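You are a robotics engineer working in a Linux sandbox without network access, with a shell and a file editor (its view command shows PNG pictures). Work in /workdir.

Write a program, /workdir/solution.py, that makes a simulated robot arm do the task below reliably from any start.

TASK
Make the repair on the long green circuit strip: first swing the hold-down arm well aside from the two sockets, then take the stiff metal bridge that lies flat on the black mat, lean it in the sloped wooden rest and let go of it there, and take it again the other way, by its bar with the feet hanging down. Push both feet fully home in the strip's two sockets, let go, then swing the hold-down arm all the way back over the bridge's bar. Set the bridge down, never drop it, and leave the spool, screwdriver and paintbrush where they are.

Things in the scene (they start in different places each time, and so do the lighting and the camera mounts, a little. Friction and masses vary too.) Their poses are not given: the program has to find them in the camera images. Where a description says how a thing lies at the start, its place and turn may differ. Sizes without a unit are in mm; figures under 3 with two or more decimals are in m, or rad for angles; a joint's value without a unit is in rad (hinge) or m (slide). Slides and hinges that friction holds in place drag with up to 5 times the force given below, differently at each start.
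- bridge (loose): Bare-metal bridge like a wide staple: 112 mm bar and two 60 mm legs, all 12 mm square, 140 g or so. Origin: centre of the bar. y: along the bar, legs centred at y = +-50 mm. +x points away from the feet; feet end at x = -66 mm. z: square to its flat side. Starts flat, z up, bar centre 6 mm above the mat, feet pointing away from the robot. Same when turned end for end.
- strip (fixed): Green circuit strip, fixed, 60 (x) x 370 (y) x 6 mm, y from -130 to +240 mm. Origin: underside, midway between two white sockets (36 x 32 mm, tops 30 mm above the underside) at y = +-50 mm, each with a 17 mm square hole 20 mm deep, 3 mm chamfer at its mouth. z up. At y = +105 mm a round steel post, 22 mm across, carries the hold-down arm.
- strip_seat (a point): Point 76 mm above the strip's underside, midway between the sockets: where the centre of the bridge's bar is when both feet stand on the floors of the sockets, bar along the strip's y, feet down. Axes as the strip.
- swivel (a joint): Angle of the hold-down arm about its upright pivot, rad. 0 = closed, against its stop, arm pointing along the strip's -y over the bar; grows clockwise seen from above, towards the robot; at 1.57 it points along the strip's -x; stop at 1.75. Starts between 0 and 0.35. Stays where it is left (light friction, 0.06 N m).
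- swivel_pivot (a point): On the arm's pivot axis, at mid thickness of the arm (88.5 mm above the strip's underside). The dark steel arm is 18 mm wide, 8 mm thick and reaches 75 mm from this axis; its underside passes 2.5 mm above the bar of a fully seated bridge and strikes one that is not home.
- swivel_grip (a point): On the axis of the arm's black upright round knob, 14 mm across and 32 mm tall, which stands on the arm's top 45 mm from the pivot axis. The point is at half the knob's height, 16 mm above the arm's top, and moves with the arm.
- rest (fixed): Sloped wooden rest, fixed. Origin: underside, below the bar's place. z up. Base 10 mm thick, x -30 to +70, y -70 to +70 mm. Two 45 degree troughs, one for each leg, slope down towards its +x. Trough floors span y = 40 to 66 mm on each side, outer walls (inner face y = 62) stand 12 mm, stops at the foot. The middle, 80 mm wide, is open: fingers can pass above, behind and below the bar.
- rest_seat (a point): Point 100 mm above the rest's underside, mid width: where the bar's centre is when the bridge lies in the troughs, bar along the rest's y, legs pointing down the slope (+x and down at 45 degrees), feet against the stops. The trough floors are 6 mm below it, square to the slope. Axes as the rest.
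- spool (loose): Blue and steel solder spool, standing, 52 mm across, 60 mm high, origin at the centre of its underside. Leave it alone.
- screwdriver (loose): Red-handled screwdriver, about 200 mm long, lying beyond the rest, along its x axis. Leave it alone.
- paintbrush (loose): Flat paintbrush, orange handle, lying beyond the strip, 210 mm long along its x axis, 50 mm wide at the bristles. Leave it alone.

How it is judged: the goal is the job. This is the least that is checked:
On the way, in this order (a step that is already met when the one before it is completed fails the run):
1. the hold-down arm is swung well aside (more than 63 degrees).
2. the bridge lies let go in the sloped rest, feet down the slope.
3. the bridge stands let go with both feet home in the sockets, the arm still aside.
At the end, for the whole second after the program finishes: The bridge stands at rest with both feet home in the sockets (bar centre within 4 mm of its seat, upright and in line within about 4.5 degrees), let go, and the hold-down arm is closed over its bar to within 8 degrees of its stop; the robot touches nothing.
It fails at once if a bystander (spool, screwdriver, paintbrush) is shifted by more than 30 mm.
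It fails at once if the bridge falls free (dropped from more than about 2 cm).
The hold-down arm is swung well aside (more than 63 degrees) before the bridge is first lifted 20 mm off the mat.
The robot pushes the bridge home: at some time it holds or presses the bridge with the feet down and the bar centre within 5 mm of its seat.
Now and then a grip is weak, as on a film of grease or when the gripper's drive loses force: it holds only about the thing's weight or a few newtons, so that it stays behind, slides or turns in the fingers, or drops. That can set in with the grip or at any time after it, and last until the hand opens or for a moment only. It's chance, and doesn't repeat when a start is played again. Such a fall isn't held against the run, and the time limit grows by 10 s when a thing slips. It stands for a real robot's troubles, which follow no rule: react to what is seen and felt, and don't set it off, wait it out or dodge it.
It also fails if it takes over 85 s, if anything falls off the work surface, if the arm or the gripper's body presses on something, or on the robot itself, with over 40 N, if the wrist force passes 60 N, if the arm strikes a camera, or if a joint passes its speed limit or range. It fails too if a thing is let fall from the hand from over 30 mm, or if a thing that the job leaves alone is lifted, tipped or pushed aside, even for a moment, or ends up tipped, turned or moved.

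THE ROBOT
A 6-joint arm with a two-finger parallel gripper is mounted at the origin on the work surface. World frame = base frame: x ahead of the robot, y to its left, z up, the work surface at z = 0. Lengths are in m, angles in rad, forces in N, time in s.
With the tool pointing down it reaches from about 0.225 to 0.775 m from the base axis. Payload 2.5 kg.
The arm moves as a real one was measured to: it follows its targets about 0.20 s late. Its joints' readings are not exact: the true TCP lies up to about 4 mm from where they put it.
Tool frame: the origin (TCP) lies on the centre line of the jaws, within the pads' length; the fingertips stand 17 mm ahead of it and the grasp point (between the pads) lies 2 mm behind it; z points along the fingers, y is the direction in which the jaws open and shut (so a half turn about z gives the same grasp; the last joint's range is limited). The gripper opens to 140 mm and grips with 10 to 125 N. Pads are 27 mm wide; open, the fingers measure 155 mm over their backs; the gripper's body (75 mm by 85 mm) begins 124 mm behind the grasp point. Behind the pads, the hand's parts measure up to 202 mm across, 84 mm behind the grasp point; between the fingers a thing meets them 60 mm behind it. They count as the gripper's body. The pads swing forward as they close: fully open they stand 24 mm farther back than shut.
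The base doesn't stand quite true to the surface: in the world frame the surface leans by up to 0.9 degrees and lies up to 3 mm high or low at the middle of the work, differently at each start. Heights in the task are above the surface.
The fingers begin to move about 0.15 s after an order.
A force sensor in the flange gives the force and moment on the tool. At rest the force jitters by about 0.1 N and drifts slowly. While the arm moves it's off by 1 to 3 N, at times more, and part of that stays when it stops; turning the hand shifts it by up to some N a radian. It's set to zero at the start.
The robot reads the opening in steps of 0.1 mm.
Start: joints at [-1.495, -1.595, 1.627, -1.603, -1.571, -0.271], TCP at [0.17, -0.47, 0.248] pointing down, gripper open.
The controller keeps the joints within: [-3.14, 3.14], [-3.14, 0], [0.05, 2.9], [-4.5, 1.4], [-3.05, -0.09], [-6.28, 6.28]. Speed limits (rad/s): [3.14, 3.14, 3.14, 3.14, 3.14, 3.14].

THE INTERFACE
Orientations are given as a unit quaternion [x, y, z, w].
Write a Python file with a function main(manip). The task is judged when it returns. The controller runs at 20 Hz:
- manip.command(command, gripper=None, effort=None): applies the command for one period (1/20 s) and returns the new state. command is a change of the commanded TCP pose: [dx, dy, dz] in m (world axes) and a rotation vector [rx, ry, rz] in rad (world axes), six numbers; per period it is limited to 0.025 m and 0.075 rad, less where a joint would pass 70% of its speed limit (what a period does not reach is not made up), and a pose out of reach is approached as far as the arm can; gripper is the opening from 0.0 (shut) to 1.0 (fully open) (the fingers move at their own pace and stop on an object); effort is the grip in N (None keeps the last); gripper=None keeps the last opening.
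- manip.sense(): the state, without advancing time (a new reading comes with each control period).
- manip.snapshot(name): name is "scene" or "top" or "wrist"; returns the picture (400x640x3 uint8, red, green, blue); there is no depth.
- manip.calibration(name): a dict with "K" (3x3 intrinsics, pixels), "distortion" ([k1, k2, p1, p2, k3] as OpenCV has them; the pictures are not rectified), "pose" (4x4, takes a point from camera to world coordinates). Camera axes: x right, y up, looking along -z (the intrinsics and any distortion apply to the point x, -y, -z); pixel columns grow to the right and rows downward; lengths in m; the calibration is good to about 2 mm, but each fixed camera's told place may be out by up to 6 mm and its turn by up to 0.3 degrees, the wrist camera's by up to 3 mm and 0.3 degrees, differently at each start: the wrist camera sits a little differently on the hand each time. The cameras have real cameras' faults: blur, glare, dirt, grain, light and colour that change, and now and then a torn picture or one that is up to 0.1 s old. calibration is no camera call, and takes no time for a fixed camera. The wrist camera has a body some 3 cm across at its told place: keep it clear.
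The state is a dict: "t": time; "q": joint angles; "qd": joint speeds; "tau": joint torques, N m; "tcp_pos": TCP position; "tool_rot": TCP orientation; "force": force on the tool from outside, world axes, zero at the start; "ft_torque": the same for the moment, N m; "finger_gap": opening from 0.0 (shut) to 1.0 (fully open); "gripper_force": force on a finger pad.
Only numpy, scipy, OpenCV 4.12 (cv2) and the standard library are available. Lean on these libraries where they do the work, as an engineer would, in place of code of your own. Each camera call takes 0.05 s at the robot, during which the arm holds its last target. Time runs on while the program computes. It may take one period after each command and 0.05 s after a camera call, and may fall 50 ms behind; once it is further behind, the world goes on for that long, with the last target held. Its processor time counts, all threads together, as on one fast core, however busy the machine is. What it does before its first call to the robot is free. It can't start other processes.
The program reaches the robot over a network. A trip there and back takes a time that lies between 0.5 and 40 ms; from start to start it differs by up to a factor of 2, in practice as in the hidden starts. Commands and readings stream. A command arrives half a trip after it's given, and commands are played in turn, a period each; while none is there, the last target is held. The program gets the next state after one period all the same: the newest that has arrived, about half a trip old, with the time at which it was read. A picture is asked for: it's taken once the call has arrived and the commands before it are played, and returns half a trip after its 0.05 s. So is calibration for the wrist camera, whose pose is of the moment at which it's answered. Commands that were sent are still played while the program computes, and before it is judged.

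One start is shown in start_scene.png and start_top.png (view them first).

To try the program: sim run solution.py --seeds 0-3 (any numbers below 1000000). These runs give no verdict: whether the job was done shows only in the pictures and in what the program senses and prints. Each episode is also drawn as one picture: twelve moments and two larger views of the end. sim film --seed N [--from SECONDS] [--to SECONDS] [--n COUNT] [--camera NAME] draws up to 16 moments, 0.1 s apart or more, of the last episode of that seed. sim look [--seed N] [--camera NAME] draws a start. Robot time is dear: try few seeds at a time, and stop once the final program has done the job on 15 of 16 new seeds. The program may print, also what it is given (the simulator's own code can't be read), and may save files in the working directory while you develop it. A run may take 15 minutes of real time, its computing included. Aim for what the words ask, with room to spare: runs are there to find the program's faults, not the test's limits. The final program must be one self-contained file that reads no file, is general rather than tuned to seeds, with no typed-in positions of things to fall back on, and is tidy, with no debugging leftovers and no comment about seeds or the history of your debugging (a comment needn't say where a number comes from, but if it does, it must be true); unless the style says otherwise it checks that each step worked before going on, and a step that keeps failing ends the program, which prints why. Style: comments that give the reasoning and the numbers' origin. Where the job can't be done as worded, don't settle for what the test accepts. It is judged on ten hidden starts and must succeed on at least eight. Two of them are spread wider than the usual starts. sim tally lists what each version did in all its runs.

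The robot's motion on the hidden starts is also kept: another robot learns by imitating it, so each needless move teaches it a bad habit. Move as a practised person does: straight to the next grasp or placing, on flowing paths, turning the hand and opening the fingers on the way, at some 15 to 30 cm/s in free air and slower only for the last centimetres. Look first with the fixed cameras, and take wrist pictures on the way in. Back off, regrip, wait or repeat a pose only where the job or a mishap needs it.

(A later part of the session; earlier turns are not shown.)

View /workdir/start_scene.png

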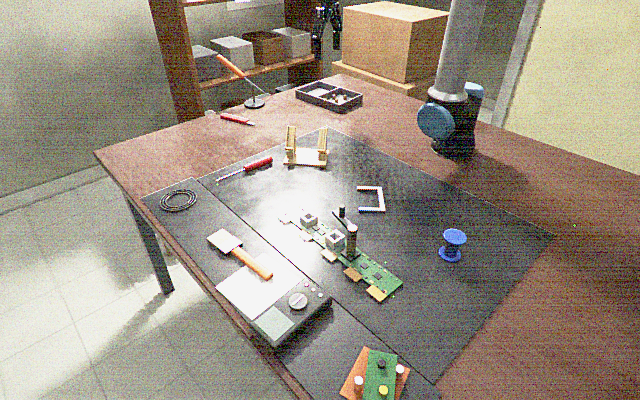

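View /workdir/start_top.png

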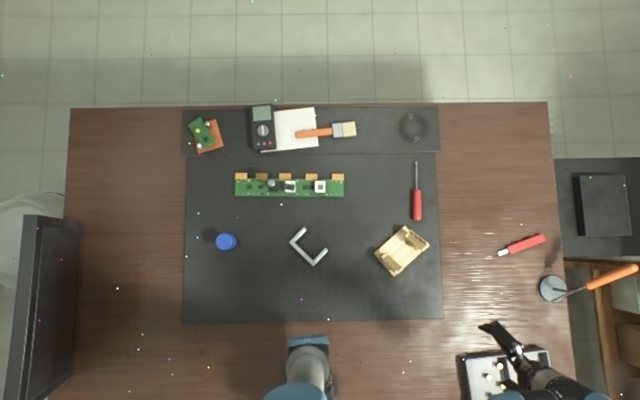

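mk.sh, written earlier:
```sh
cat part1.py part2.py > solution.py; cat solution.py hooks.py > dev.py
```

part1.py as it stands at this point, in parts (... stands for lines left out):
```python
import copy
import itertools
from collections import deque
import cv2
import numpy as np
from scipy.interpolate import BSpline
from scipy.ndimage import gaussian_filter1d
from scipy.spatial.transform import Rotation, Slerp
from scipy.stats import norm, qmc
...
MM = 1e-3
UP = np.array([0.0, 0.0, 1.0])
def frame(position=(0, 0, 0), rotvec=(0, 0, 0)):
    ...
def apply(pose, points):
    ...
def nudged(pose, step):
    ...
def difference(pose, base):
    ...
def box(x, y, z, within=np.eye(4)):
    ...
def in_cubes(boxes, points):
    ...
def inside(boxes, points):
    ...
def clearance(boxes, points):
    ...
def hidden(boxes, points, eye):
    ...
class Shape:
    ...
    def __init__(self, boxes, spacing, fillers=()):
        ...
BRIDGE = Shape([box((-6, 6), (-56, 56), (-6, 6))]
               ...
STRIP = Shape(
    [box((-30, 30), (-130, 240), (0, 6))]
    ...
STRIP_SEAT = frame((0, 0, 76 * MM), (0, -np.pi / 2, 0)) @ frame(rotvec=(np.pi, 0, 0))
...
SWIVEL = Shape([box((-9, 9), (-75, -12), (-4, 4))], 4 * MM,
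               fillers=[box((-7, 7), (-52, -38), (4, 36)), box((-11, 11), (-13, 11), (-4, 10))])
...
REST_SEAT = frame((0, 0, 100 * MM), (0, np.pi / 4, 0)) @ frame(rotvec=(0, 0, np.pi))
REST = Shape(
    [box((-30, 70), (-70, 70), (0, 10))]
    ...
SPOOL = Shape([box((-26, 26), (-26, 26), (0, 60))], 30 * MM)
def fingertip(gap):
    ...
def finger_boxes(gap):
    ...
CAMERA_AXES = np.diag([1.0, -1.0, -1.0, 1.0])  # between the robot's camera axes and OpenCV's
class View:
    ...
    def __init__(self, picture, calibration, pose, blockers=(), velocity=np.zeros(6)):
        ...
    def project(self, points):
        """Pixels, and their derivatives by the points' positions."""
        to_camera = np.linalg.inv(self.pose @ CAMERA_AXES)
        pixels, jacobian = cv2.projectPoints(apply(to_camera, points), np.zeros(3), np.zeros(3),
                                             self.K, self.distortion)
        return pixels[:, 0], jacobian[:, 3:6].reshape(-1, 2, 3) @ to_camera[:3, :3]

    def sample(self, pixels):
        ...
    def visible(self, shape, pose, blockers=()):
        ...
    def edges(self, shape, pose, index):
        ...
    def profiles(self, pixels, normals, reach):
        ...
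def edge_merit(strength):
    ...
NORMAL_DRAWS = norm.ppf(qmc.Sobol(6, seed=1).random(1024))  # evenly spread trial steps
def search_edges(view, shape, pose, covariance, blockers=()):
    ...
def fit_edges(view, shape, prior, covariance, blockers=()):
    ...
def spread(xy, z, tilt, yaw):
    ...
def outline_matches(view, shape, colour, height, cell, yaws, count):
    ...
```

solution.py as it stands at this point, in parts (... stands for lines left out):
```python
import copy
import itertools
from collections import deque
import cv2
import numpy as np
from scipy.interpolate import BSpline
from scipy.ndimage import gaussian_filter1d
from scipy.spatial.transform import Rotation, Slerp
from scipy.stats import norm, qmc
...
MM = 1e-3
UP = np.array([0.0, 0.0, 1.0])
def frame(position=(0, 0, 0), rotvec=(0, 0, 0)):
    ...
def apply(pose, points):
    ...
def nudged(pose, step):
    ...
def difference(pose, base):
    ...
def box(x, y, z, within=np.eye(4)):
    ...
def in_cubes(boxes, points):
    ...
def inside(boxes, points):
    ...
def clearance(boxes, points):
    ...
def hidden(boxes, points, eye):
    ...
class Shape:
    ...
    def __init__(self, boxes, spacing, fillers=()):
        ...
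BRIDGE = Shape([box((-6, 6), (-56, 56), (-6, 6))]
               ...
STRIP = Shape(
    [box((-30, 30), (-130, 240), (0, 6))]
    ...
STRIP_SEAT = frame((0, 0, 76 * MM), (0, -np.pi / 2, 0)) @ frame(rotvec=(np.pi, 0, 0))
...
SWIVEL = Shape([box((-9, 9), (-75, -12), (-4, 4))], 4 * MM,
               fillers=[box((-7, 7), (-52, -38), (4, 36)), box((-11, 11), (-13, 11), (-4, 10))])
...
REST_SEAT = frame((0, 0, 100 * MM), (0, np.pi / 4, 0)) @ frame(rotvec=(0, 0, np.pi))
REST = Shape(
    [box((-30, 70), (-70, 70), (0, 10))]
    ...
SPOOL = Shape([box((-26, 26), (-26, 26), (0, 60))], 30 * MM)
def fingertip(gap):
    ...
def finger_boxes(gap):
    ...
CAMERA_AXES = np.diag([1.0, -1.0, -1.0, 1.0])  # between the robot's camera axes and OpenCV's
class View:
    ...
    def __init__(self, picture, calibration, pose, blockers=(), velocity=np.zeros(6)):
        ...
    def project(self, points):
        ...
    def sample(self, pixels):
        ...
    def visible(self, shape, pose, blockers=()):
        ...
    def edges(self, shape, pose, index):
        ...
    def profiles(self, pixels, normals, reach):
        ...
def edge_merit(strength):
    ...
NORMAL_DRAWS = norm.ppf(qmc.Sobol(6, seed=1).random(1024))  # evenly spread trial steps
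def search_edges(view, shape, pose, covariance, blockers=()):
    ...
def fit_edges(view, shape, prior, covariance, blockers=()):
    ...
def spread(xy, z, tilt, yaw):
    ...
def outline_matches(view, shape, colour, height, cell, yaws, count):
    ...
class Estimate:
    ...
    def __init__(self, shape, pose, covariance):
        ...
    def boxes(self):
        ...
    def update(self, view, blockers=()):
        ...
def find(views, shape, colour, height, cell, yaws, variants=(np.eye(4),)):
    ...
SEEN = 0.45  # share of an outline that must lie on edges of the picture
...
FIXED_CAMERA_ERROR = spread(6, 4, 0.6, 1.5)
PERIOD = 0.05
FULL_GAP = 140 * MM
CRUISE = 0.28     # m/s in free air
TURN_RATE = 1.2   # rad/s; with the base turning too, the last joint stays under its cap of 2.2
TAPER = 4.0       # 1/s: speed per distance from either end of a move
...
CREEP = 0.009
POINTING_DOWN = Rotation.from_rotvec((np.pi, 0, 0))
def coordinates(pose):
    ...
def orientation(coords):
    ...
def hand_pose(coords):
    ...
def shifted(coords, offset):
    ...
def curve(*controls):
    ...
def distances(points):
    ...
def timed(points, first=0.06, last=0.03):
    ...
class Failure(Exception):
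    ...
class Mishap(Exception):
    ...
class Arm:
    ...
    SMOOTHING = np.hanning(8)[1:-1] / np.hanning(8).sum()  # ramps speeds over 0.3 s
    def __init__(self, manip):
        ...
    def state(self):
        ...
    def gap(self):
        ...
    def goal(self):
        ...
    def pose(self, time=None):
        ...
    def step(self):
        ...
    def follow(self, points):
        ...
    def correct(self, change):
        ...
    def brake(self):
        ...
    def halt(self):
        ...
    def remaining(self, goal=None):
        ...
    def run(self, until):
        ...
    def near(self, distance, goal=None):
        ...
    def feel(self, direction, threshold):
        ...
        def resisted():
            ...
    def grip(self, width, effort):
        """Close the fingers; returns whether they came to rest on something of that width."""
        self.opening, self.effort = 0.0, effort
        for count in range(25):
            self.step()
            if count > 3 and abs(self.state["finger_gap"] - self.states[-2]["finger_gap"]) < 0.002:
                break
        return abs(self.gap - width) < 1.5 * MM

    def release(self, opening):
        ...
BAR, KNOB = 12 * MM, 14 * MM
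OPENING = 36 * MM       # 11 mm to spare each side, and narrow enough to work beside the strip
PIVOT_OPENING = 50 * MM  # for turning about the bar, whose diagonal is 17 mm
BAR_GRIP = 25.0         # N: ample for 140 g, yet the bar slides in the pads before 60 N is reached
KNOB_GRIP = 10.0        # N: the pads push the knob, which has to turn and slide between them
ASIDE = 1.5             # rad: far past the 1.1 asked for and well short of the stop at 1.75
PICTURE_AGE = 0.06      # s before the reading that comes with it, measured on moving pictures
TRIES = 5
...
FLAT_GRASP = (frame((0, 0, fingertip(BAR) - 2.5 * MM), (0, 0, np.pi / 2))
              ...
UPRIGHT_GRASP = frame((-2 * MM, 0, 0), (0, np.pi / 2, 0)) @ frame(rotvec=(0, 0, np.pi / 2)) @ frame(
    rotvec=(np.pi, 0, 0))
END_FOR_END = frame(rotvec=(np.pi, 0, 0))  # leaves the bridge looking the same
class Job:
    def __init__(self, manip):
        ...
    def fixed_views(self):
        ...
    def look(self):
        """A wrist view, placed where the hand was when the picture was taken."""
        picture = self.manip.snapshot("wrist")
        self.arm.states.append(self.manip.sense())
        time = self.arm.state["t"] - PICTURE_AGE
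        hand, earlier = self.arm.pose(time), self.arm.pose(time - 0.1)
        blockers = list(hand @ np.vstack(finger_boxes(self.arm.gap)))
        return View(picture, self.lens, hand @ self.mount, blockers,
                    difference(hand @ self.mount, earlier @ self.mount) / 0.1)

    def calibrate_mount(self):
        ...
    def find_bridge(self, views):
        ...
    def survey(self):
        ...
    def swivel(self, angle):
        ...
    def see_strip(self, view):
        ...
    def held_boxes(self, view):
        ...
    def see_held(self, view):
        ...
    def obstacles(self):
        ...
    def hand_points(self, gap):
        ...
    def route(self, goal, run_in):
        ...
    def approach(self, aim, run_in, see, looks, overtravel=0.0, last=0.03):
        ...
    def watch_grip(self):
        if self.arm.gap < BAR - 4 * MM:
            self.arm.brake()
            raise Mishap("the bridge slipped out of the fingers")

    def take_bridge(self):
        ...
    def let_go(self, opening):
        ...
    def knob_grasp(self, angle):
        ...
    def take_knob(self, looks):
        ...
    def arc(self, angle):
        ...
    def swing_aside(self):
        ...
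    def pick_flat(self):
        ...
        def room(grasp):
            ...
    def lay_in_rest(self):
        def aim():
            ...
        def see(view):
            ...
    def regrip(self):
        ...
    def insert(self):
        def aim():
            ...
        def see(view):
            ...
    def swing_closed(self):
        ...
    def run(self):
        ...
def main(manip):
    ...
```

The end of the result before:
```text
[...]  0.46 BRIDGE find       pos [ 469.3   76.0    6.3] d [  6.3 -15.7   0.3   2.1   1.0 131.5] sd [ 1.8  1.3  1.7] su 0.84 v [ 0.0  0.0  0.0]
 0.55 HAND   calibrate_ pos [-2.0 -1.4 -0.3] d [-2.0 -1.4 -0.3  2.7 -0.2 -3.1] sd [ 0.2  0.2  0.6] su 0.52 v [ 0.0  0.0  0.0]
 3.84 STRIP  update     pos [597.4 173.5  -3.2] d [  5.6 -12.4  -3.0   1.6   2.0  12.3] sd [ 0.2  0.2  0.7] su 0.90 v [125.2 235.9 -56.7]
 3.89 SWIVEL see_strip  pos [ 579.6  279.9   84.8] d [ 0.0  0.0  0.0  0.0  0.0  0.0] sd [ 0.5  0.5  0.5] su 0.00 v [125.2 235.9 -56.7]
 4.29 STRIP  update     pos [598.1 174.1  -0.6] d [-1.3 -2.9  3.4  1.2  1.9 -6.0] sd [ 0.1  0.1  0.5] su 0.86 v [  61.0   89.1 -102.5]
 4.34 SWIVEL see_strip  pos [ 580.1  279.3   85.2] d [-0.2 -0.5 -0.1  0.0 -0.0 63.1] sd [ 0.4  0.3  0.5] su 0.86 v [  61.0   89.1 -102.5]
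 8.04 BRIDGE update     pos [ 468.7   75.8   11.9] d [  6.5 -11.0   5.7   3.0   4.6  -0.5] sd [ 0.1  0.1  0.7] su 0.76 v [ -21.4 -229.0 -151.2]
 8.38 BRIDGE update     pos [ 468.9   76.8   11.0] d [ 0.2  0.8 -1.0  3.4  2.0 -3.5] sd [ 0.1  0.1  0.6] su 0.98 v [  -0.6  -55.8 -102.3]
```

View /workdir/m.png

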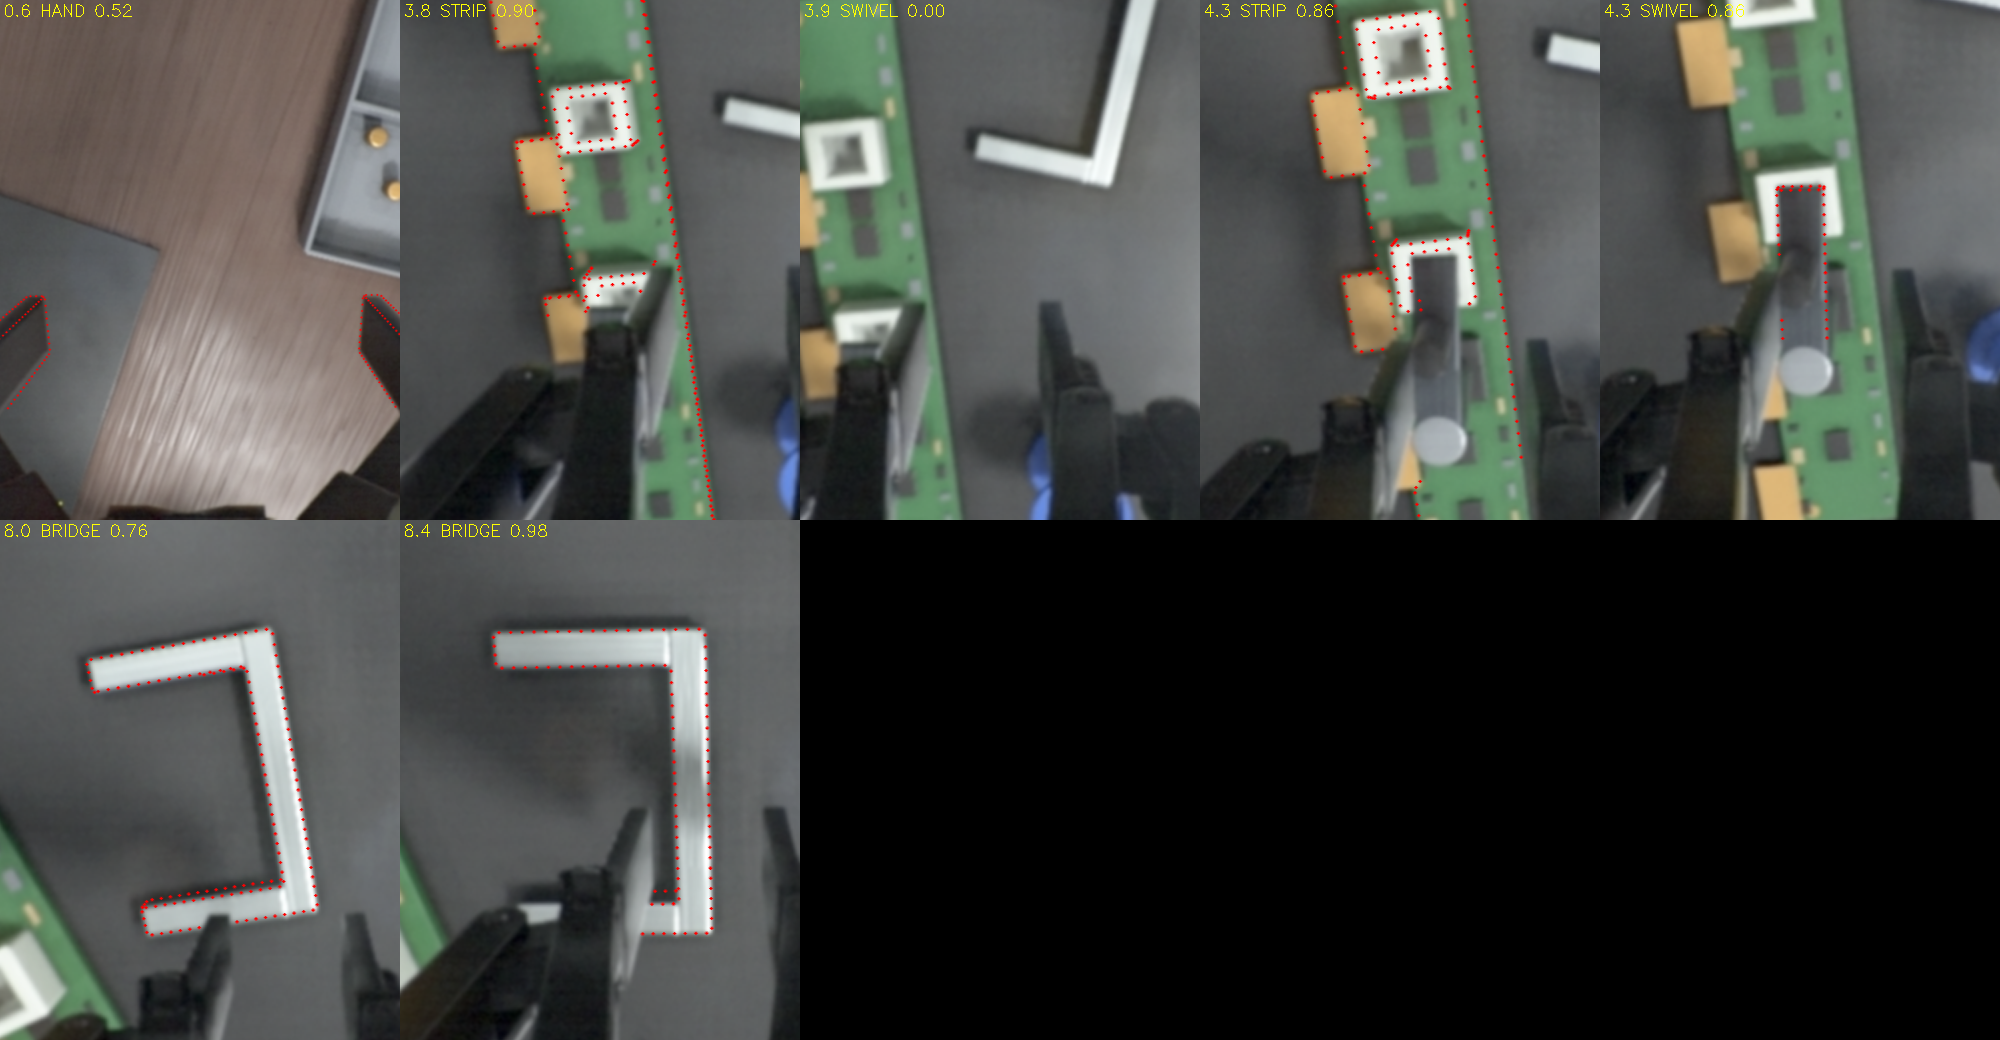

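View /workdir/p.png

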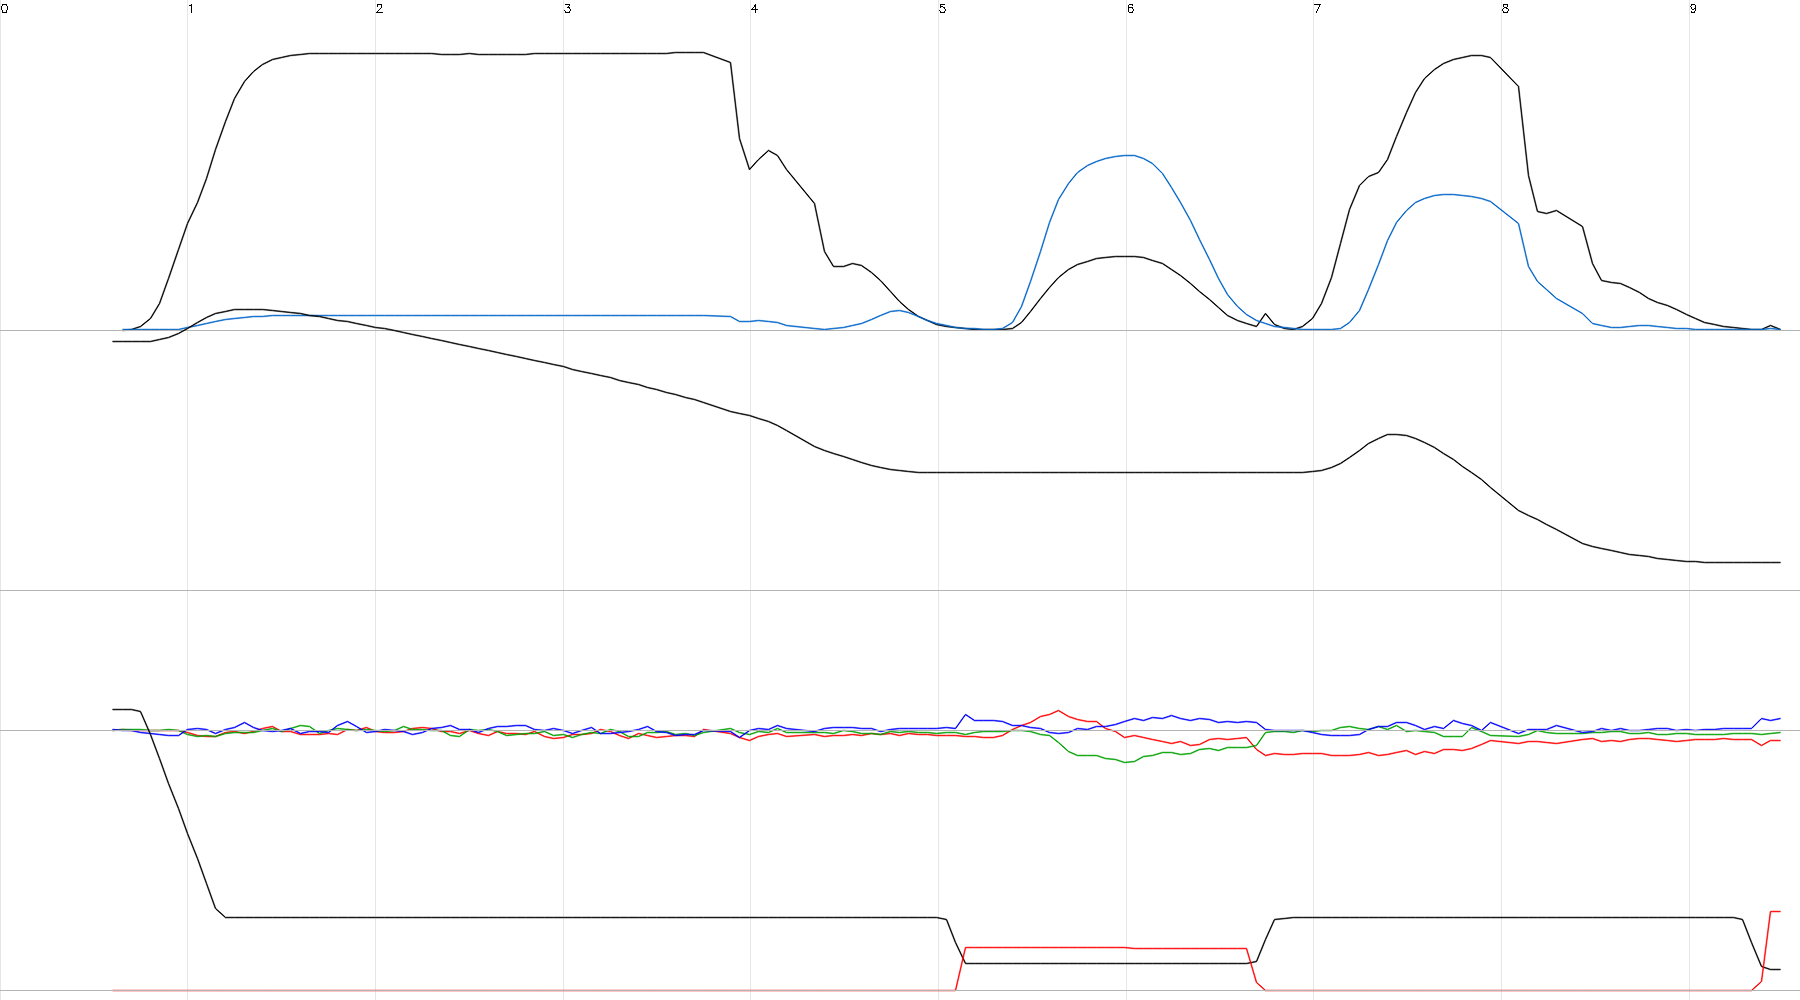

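```bash
cd /workdir; python3 an.py - s 8.9 9.6 | tail -12; python3 - <<'E'
s=open('part1.py').read()
s=s.replace('''        return pixels[:, 0], jacobian[:, 3:6].reshape(-1, 2, 3) @ to_camera[:3, :3]
''','''        pixels, jacobian = pixels[:, 0], jacobian[:, 3:6].reshape(-1, 2, 3) @ to_camera[:3, :3]
        # The rows are exposed one after the other, so a moving camera stretches the picture.
        delay = READOUT * (pixels[:, 1:] / len(self.picture) - 0.5)
        motion = self.velocity[:3] + np.cross(self.velocity[3:], points - self.pose[:3, 3])
        return pixels - delay * np.einsum("nij,nj->ni", jacobian, motion), jacobian
''')
s=s.replace("OpenCV's\n","OpenCV's\nREADOUT = 0.02  # s from a picture's top row to its bottom one, measured on moving pictures\n",1)
open('part1.py','w').write(s)
s=open('part2.py').read()
s=s.replace('''        hand, earlier = self.arm.pose(time), self.arm.pose(time - 0.1)
''','''        earlier, hand, later = (self.arm.pose(time + dt) for dt in (-0.05, 0, 0.05))
''').replace("difference(hand @ self.mount, earlier","difference(later @ self.mount, earlier")
s=s.replace("abs(self.gap - width) < 1.5 * MM","-3.5 * MM < self.gap - width < 1 * MM")
s=s.replace("BAR - 4 * MM","BAR / 2")
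open('part2.py','w').write(s)
E
sh mk.sh; sim run dev.py --seeds 1; python3 an.py - fp
```

View /workdir/m.png

View /workdir/p.png

```text
8.93 [ 468.9   77.8   29.7] v  20 F [-2.8 -0.9 -0.2] M [-3.8 -1.3 -3.4] gap 36.1/36 gf 0.0
8.98 [ 469.0   77.7   28.9] v  16 F [-2.6 -0.8  0.0] M [-4.0 -0.2 -5.1] gap 36.1/36 gf 0.0
9.03 [ 469.1   77.7   28.4] v  12 F [-2.3 -1.1 -0.1] M [-4.1  0.3 -2.9] gap 36.1/36 gf 0.0
9.08 [ 469.1   77.6   28.0] v   8 F [-2.3 -1.1  0.1] M [-3.0  0.1 -2.1] gap 36.1/36 gf 0.0
9.13 [ 469.1   77.6   27.7] v   5 F [-2.5 -1.0  0.2] M [-4.1  0.2 -1.8] gap 36.1/0 gf 0.0
9.18 [ 469.2   77.6   27.6] v   3 F [-2.2 -1.1  0.4] M [-4.6  1.6 -2.9] gap 36.1/0 gf 0.0
9.23 [ 469.2   77.6   27.5] v   2 F [-2.3 -0.9  0.5] M [-3.2 -0.3 -3.8] gap 36.1/0 gf 0.0
9.28 [ 469.2   77.6   27.4] v   1 F [-2.3 -0.8  0.3] M [-4.0  0.4 -3.7] gap 35.2/0 gf 0.0
9.33 [ 469.2   77.6   27.4] v   1 F [-2.4 -0.9  0.4] M [-4.1  0.3 -2.0] gap 24.0/0 gf 0.0
9.38 [ 469.2   77.6   27.4] v   0 F [-3.8 -1.1  2.9] M [  3.3  55.2   3.3] gap 11.6/0 gf 3.0
9.43 [ 469.4   77.6   27.5] v   4 F [-2.7 -0.8  2.4] M [-2.3  5.3 -6.2] gap 10.1/0 gf 26.3
9.48 [ 469.4   77.6   27.5] v   0 F [-2.7 -0.7  2.8] M [ 0.5 10.9 -3.4] gap 10.1/0 gf 26.3
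seed 1: ran (26.24 s, 0.25 s of it while the program computed)
  peaks (forces smoothed over 0.04 s; joint_speed as a share of its limit): {'wrist_N': 22.57, 'joint_speed': 0.45}
  printed:
    rest True -0.0016888759179717692
    insert True 0.0030940632593518397
    closed False -0.05866712073919664
    data/r_2142021.pkl survey@0.0 swing_aside@0.5 pick_flat@6.7 lay_in_rest@9.5 regrip@12.8 insert@15.2 swing_closed@18.5
seed 1 drawn, picture: /workdir/pics/film_6_1.png
1 run
data/r_2142021.pkl [('survey', 0.025), ('swing_aside', 0.5417), ('pick_flat', 6.7333), ('lay_in_rest', 9.525), ('regrip', 12.7583), ('insert', 15.1583), ('swing_closed', 18.5)]
 0.26 STRIP  find       pos [591.8 185.9  -0.1] d [ 0.1  4.7 -0.1  0.5  0.1  5.9] sd [ 0.3  0.5  1.7] su 0.89 v [ 0.0  0.0  0.0]
 0.26 STRIP  find       pos [598.0 173.8  -0.5] d [ 6.3 -7.4 -0.5 -0.5  4.4  8.0] sd [ 0.7  0.4  0.9] su 0.91 v [ 0.0  0.0  0.0]
 0.33 REST   find       pos [ 486.4 -263.4    0.5] d [-1.2  0.5  0.5  2.9  2.1 61.5] sd [ 0.4  0.5  1.9] su 0.78 v [ 0.0  0.0  0.0]
 0.33 REST   find       pos [ 493.3 -274.8    1.0] d [  5.7 -10.9   1.0   1.4   3.6  60.1] sd [ 1.5  1.8  1.4] su 0.79 v [ 0.0  0.0  0.0]
 0.33 REST   find       pos [ 510.9 -232.0   -0.1] d [-3.5  2.2 -0.1  0.6  0.4 57.4] sd [ 0.4  0.5  1.9] su 0.69 v [ 0.0  0.0  0.0]
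 0.33 REST   find       pos [ 518.5 -243.0    1.0] d [ 4.1 -8.9  1.0 -0.1  2.8 62.3] sd [ 1.6  2.0  1.6] su 0.76 v [ 0.0  0.0  0.0]
 0.45 BRIDGE find       pos [ 462.2   86.8    6.2] d [ -0.8  -5.0   0.2   0.7  -0.0 136.1] sd [ 0.4  0.4  1.9] su 1.00 v [ 0.0  0.0  0.0]
 0.45 BRIDGE find       pos [ 469.3   76.0    6.3] d [  6.3 -15.7   0.3   2.1   1.0 131.5] sd [ 1.8  1.3  1.7] su 0.84 v [ 0.0  0.0  0.0]
 0.54 HAND   calibrate_ pos [-2.0 -1.5 -0.4] d [-2.0 -1.5 -0.4  2.9 -0.2 -2.9] sd [ 0.2  0.1  0.5] su 0.58 v [ 0.0  0.0  0.0]
 3.83 STRIP  update     pos [596.6 172.6  -0.3] d [  4.8 -13.3  -0.1   3.8   2.9   3.5] sd [ 0.2  0.2  0.6] su 0.91 v [124.9 235.4 -59.1]
 3.88 SWIVEL see_strip  pos [ 580.6  280.2   87.5] d [ 0.0  0.0  0.0  0.0  0.0  0.0] sd [ 0.5  0.5  0.5] su 0.00 v [124.9 235.4 -59.1]
 4.23 STRIP  update     pos [597.8 174.0  -0.4] d [-1.5 -3.3  1.1 -3.5  3.0  1.3] sd [ 0.1  0.1  0.5] su 0.87 v [ 63.8  92.0 -99.4]
 4.28 SWIVEL see_strip  pos [ 579.5  277.8   88.2] d [ 0.4  0.4  0.1 -0.0 -0.1 69.0] sd [ 0.3  0.3  0.5] su 0.89 v [ 63.8  92.0 -99.4]
 8.03 BRIDGE update     pos [ 468.8   76.4    9.3] d [  6.6 -10.4   3.1   8.3   4.0  -1.6] sd [ 0.1  0.1  0.7] su 0.86 v [ -18.3 -211.5 -158.6]
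 8.38 BRIDGE update     pos [ 468.9   77.0    9.8] d [-0.1 -0.2 -0.0 -2.4 -0.2  0.3] sd [ 0.1  0.1  0.7] su 0.98 v [   3.4  -46.5 -104.8]
11.12 REST   update     pos [ 492.0 -269.8    5.0] d [ 5.6 -6.4  4.5 -3.6  8.6 -9.6] sd [ 0.3  0.2  0.4] su 0.75 v [ 99.8 -75.3 -33.5]
11.17 BRIDGE update     pos [  0.4   0.0  14.9] d [ 0.4  0.0  0.2 -0.7 -2.3  0.1] sd [ 0.2  0.2  0.7] su 0.63 v [ 0.0  0.0  0.0]
11.46 REST   update     pos [ 492.3 -271.2    5.7] d [ 0.9 -6.0  2.0 -6.9 12.0 13.5] sd [ 0.3  0.2  0.6] su 0.86 v [-11.5 -59.1 -75.5]
11.51 BRIDGE update     pos [ 0.6 -0.0 14.7] d [ 0.2 -0.0 -0.1 -0.0  4.9 -0.9] sd [ 0.1  0.2  0.6] su 0.79 v [ 0.0  0.0  0.0]
14.41 REST   update     pos [ 489.9 -272.6    3.8] d [-2.3 -1.2 -1.7 -4.3  9.7  3.1] sd [ 0.2  0.2  0.4] su 0.80 v [-104.9 -127.0 -118.9]
14.46 BRIDGE update     pos [ 491.7 -271.6  103.2] d [ -0.5   0.3  -0.6 -81.5  65.7   1.1] sd [ 0.2  0.5  0.6] su 0.90 v [-104.9 -127.0 -118.9]
17.16 STRIP  update     pos [597.1 174.7  -0.5] d [-0.7  0.3  0.1 -0.6  2.0 -0.9] sd [ 0.2  0.3  0.8] su 0.95 v [115.1 299.8 -18.1]
17.21 BRIDGE update     pos [-1.0 -0.0 -1.8] d [-0.9 -0.0  0.1 -0.6 -4.7 -1.4] sd [ 0.2  0.2  0.9] su 0.69 v [ 0.0  0.0  0.0]
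17.55 STRIP  update     pos [ 597.6  173.4    0.8] d [ 0.5 -0.6  1.2  0.0  0.8  0.6] sd [ 0.1  0.2  0.7] su 0.92 v [  44.0  112.8 -107.2]
17.60 BRIDGE update     pos [-1.2 -0.1 -1.6] d [-0.2 -0.1  0.2 -2.5 -2.1 -2.3] sd [ 0.2  0.1  0.8] su 0.93 v [ 0.0  0.0  0.0]
```

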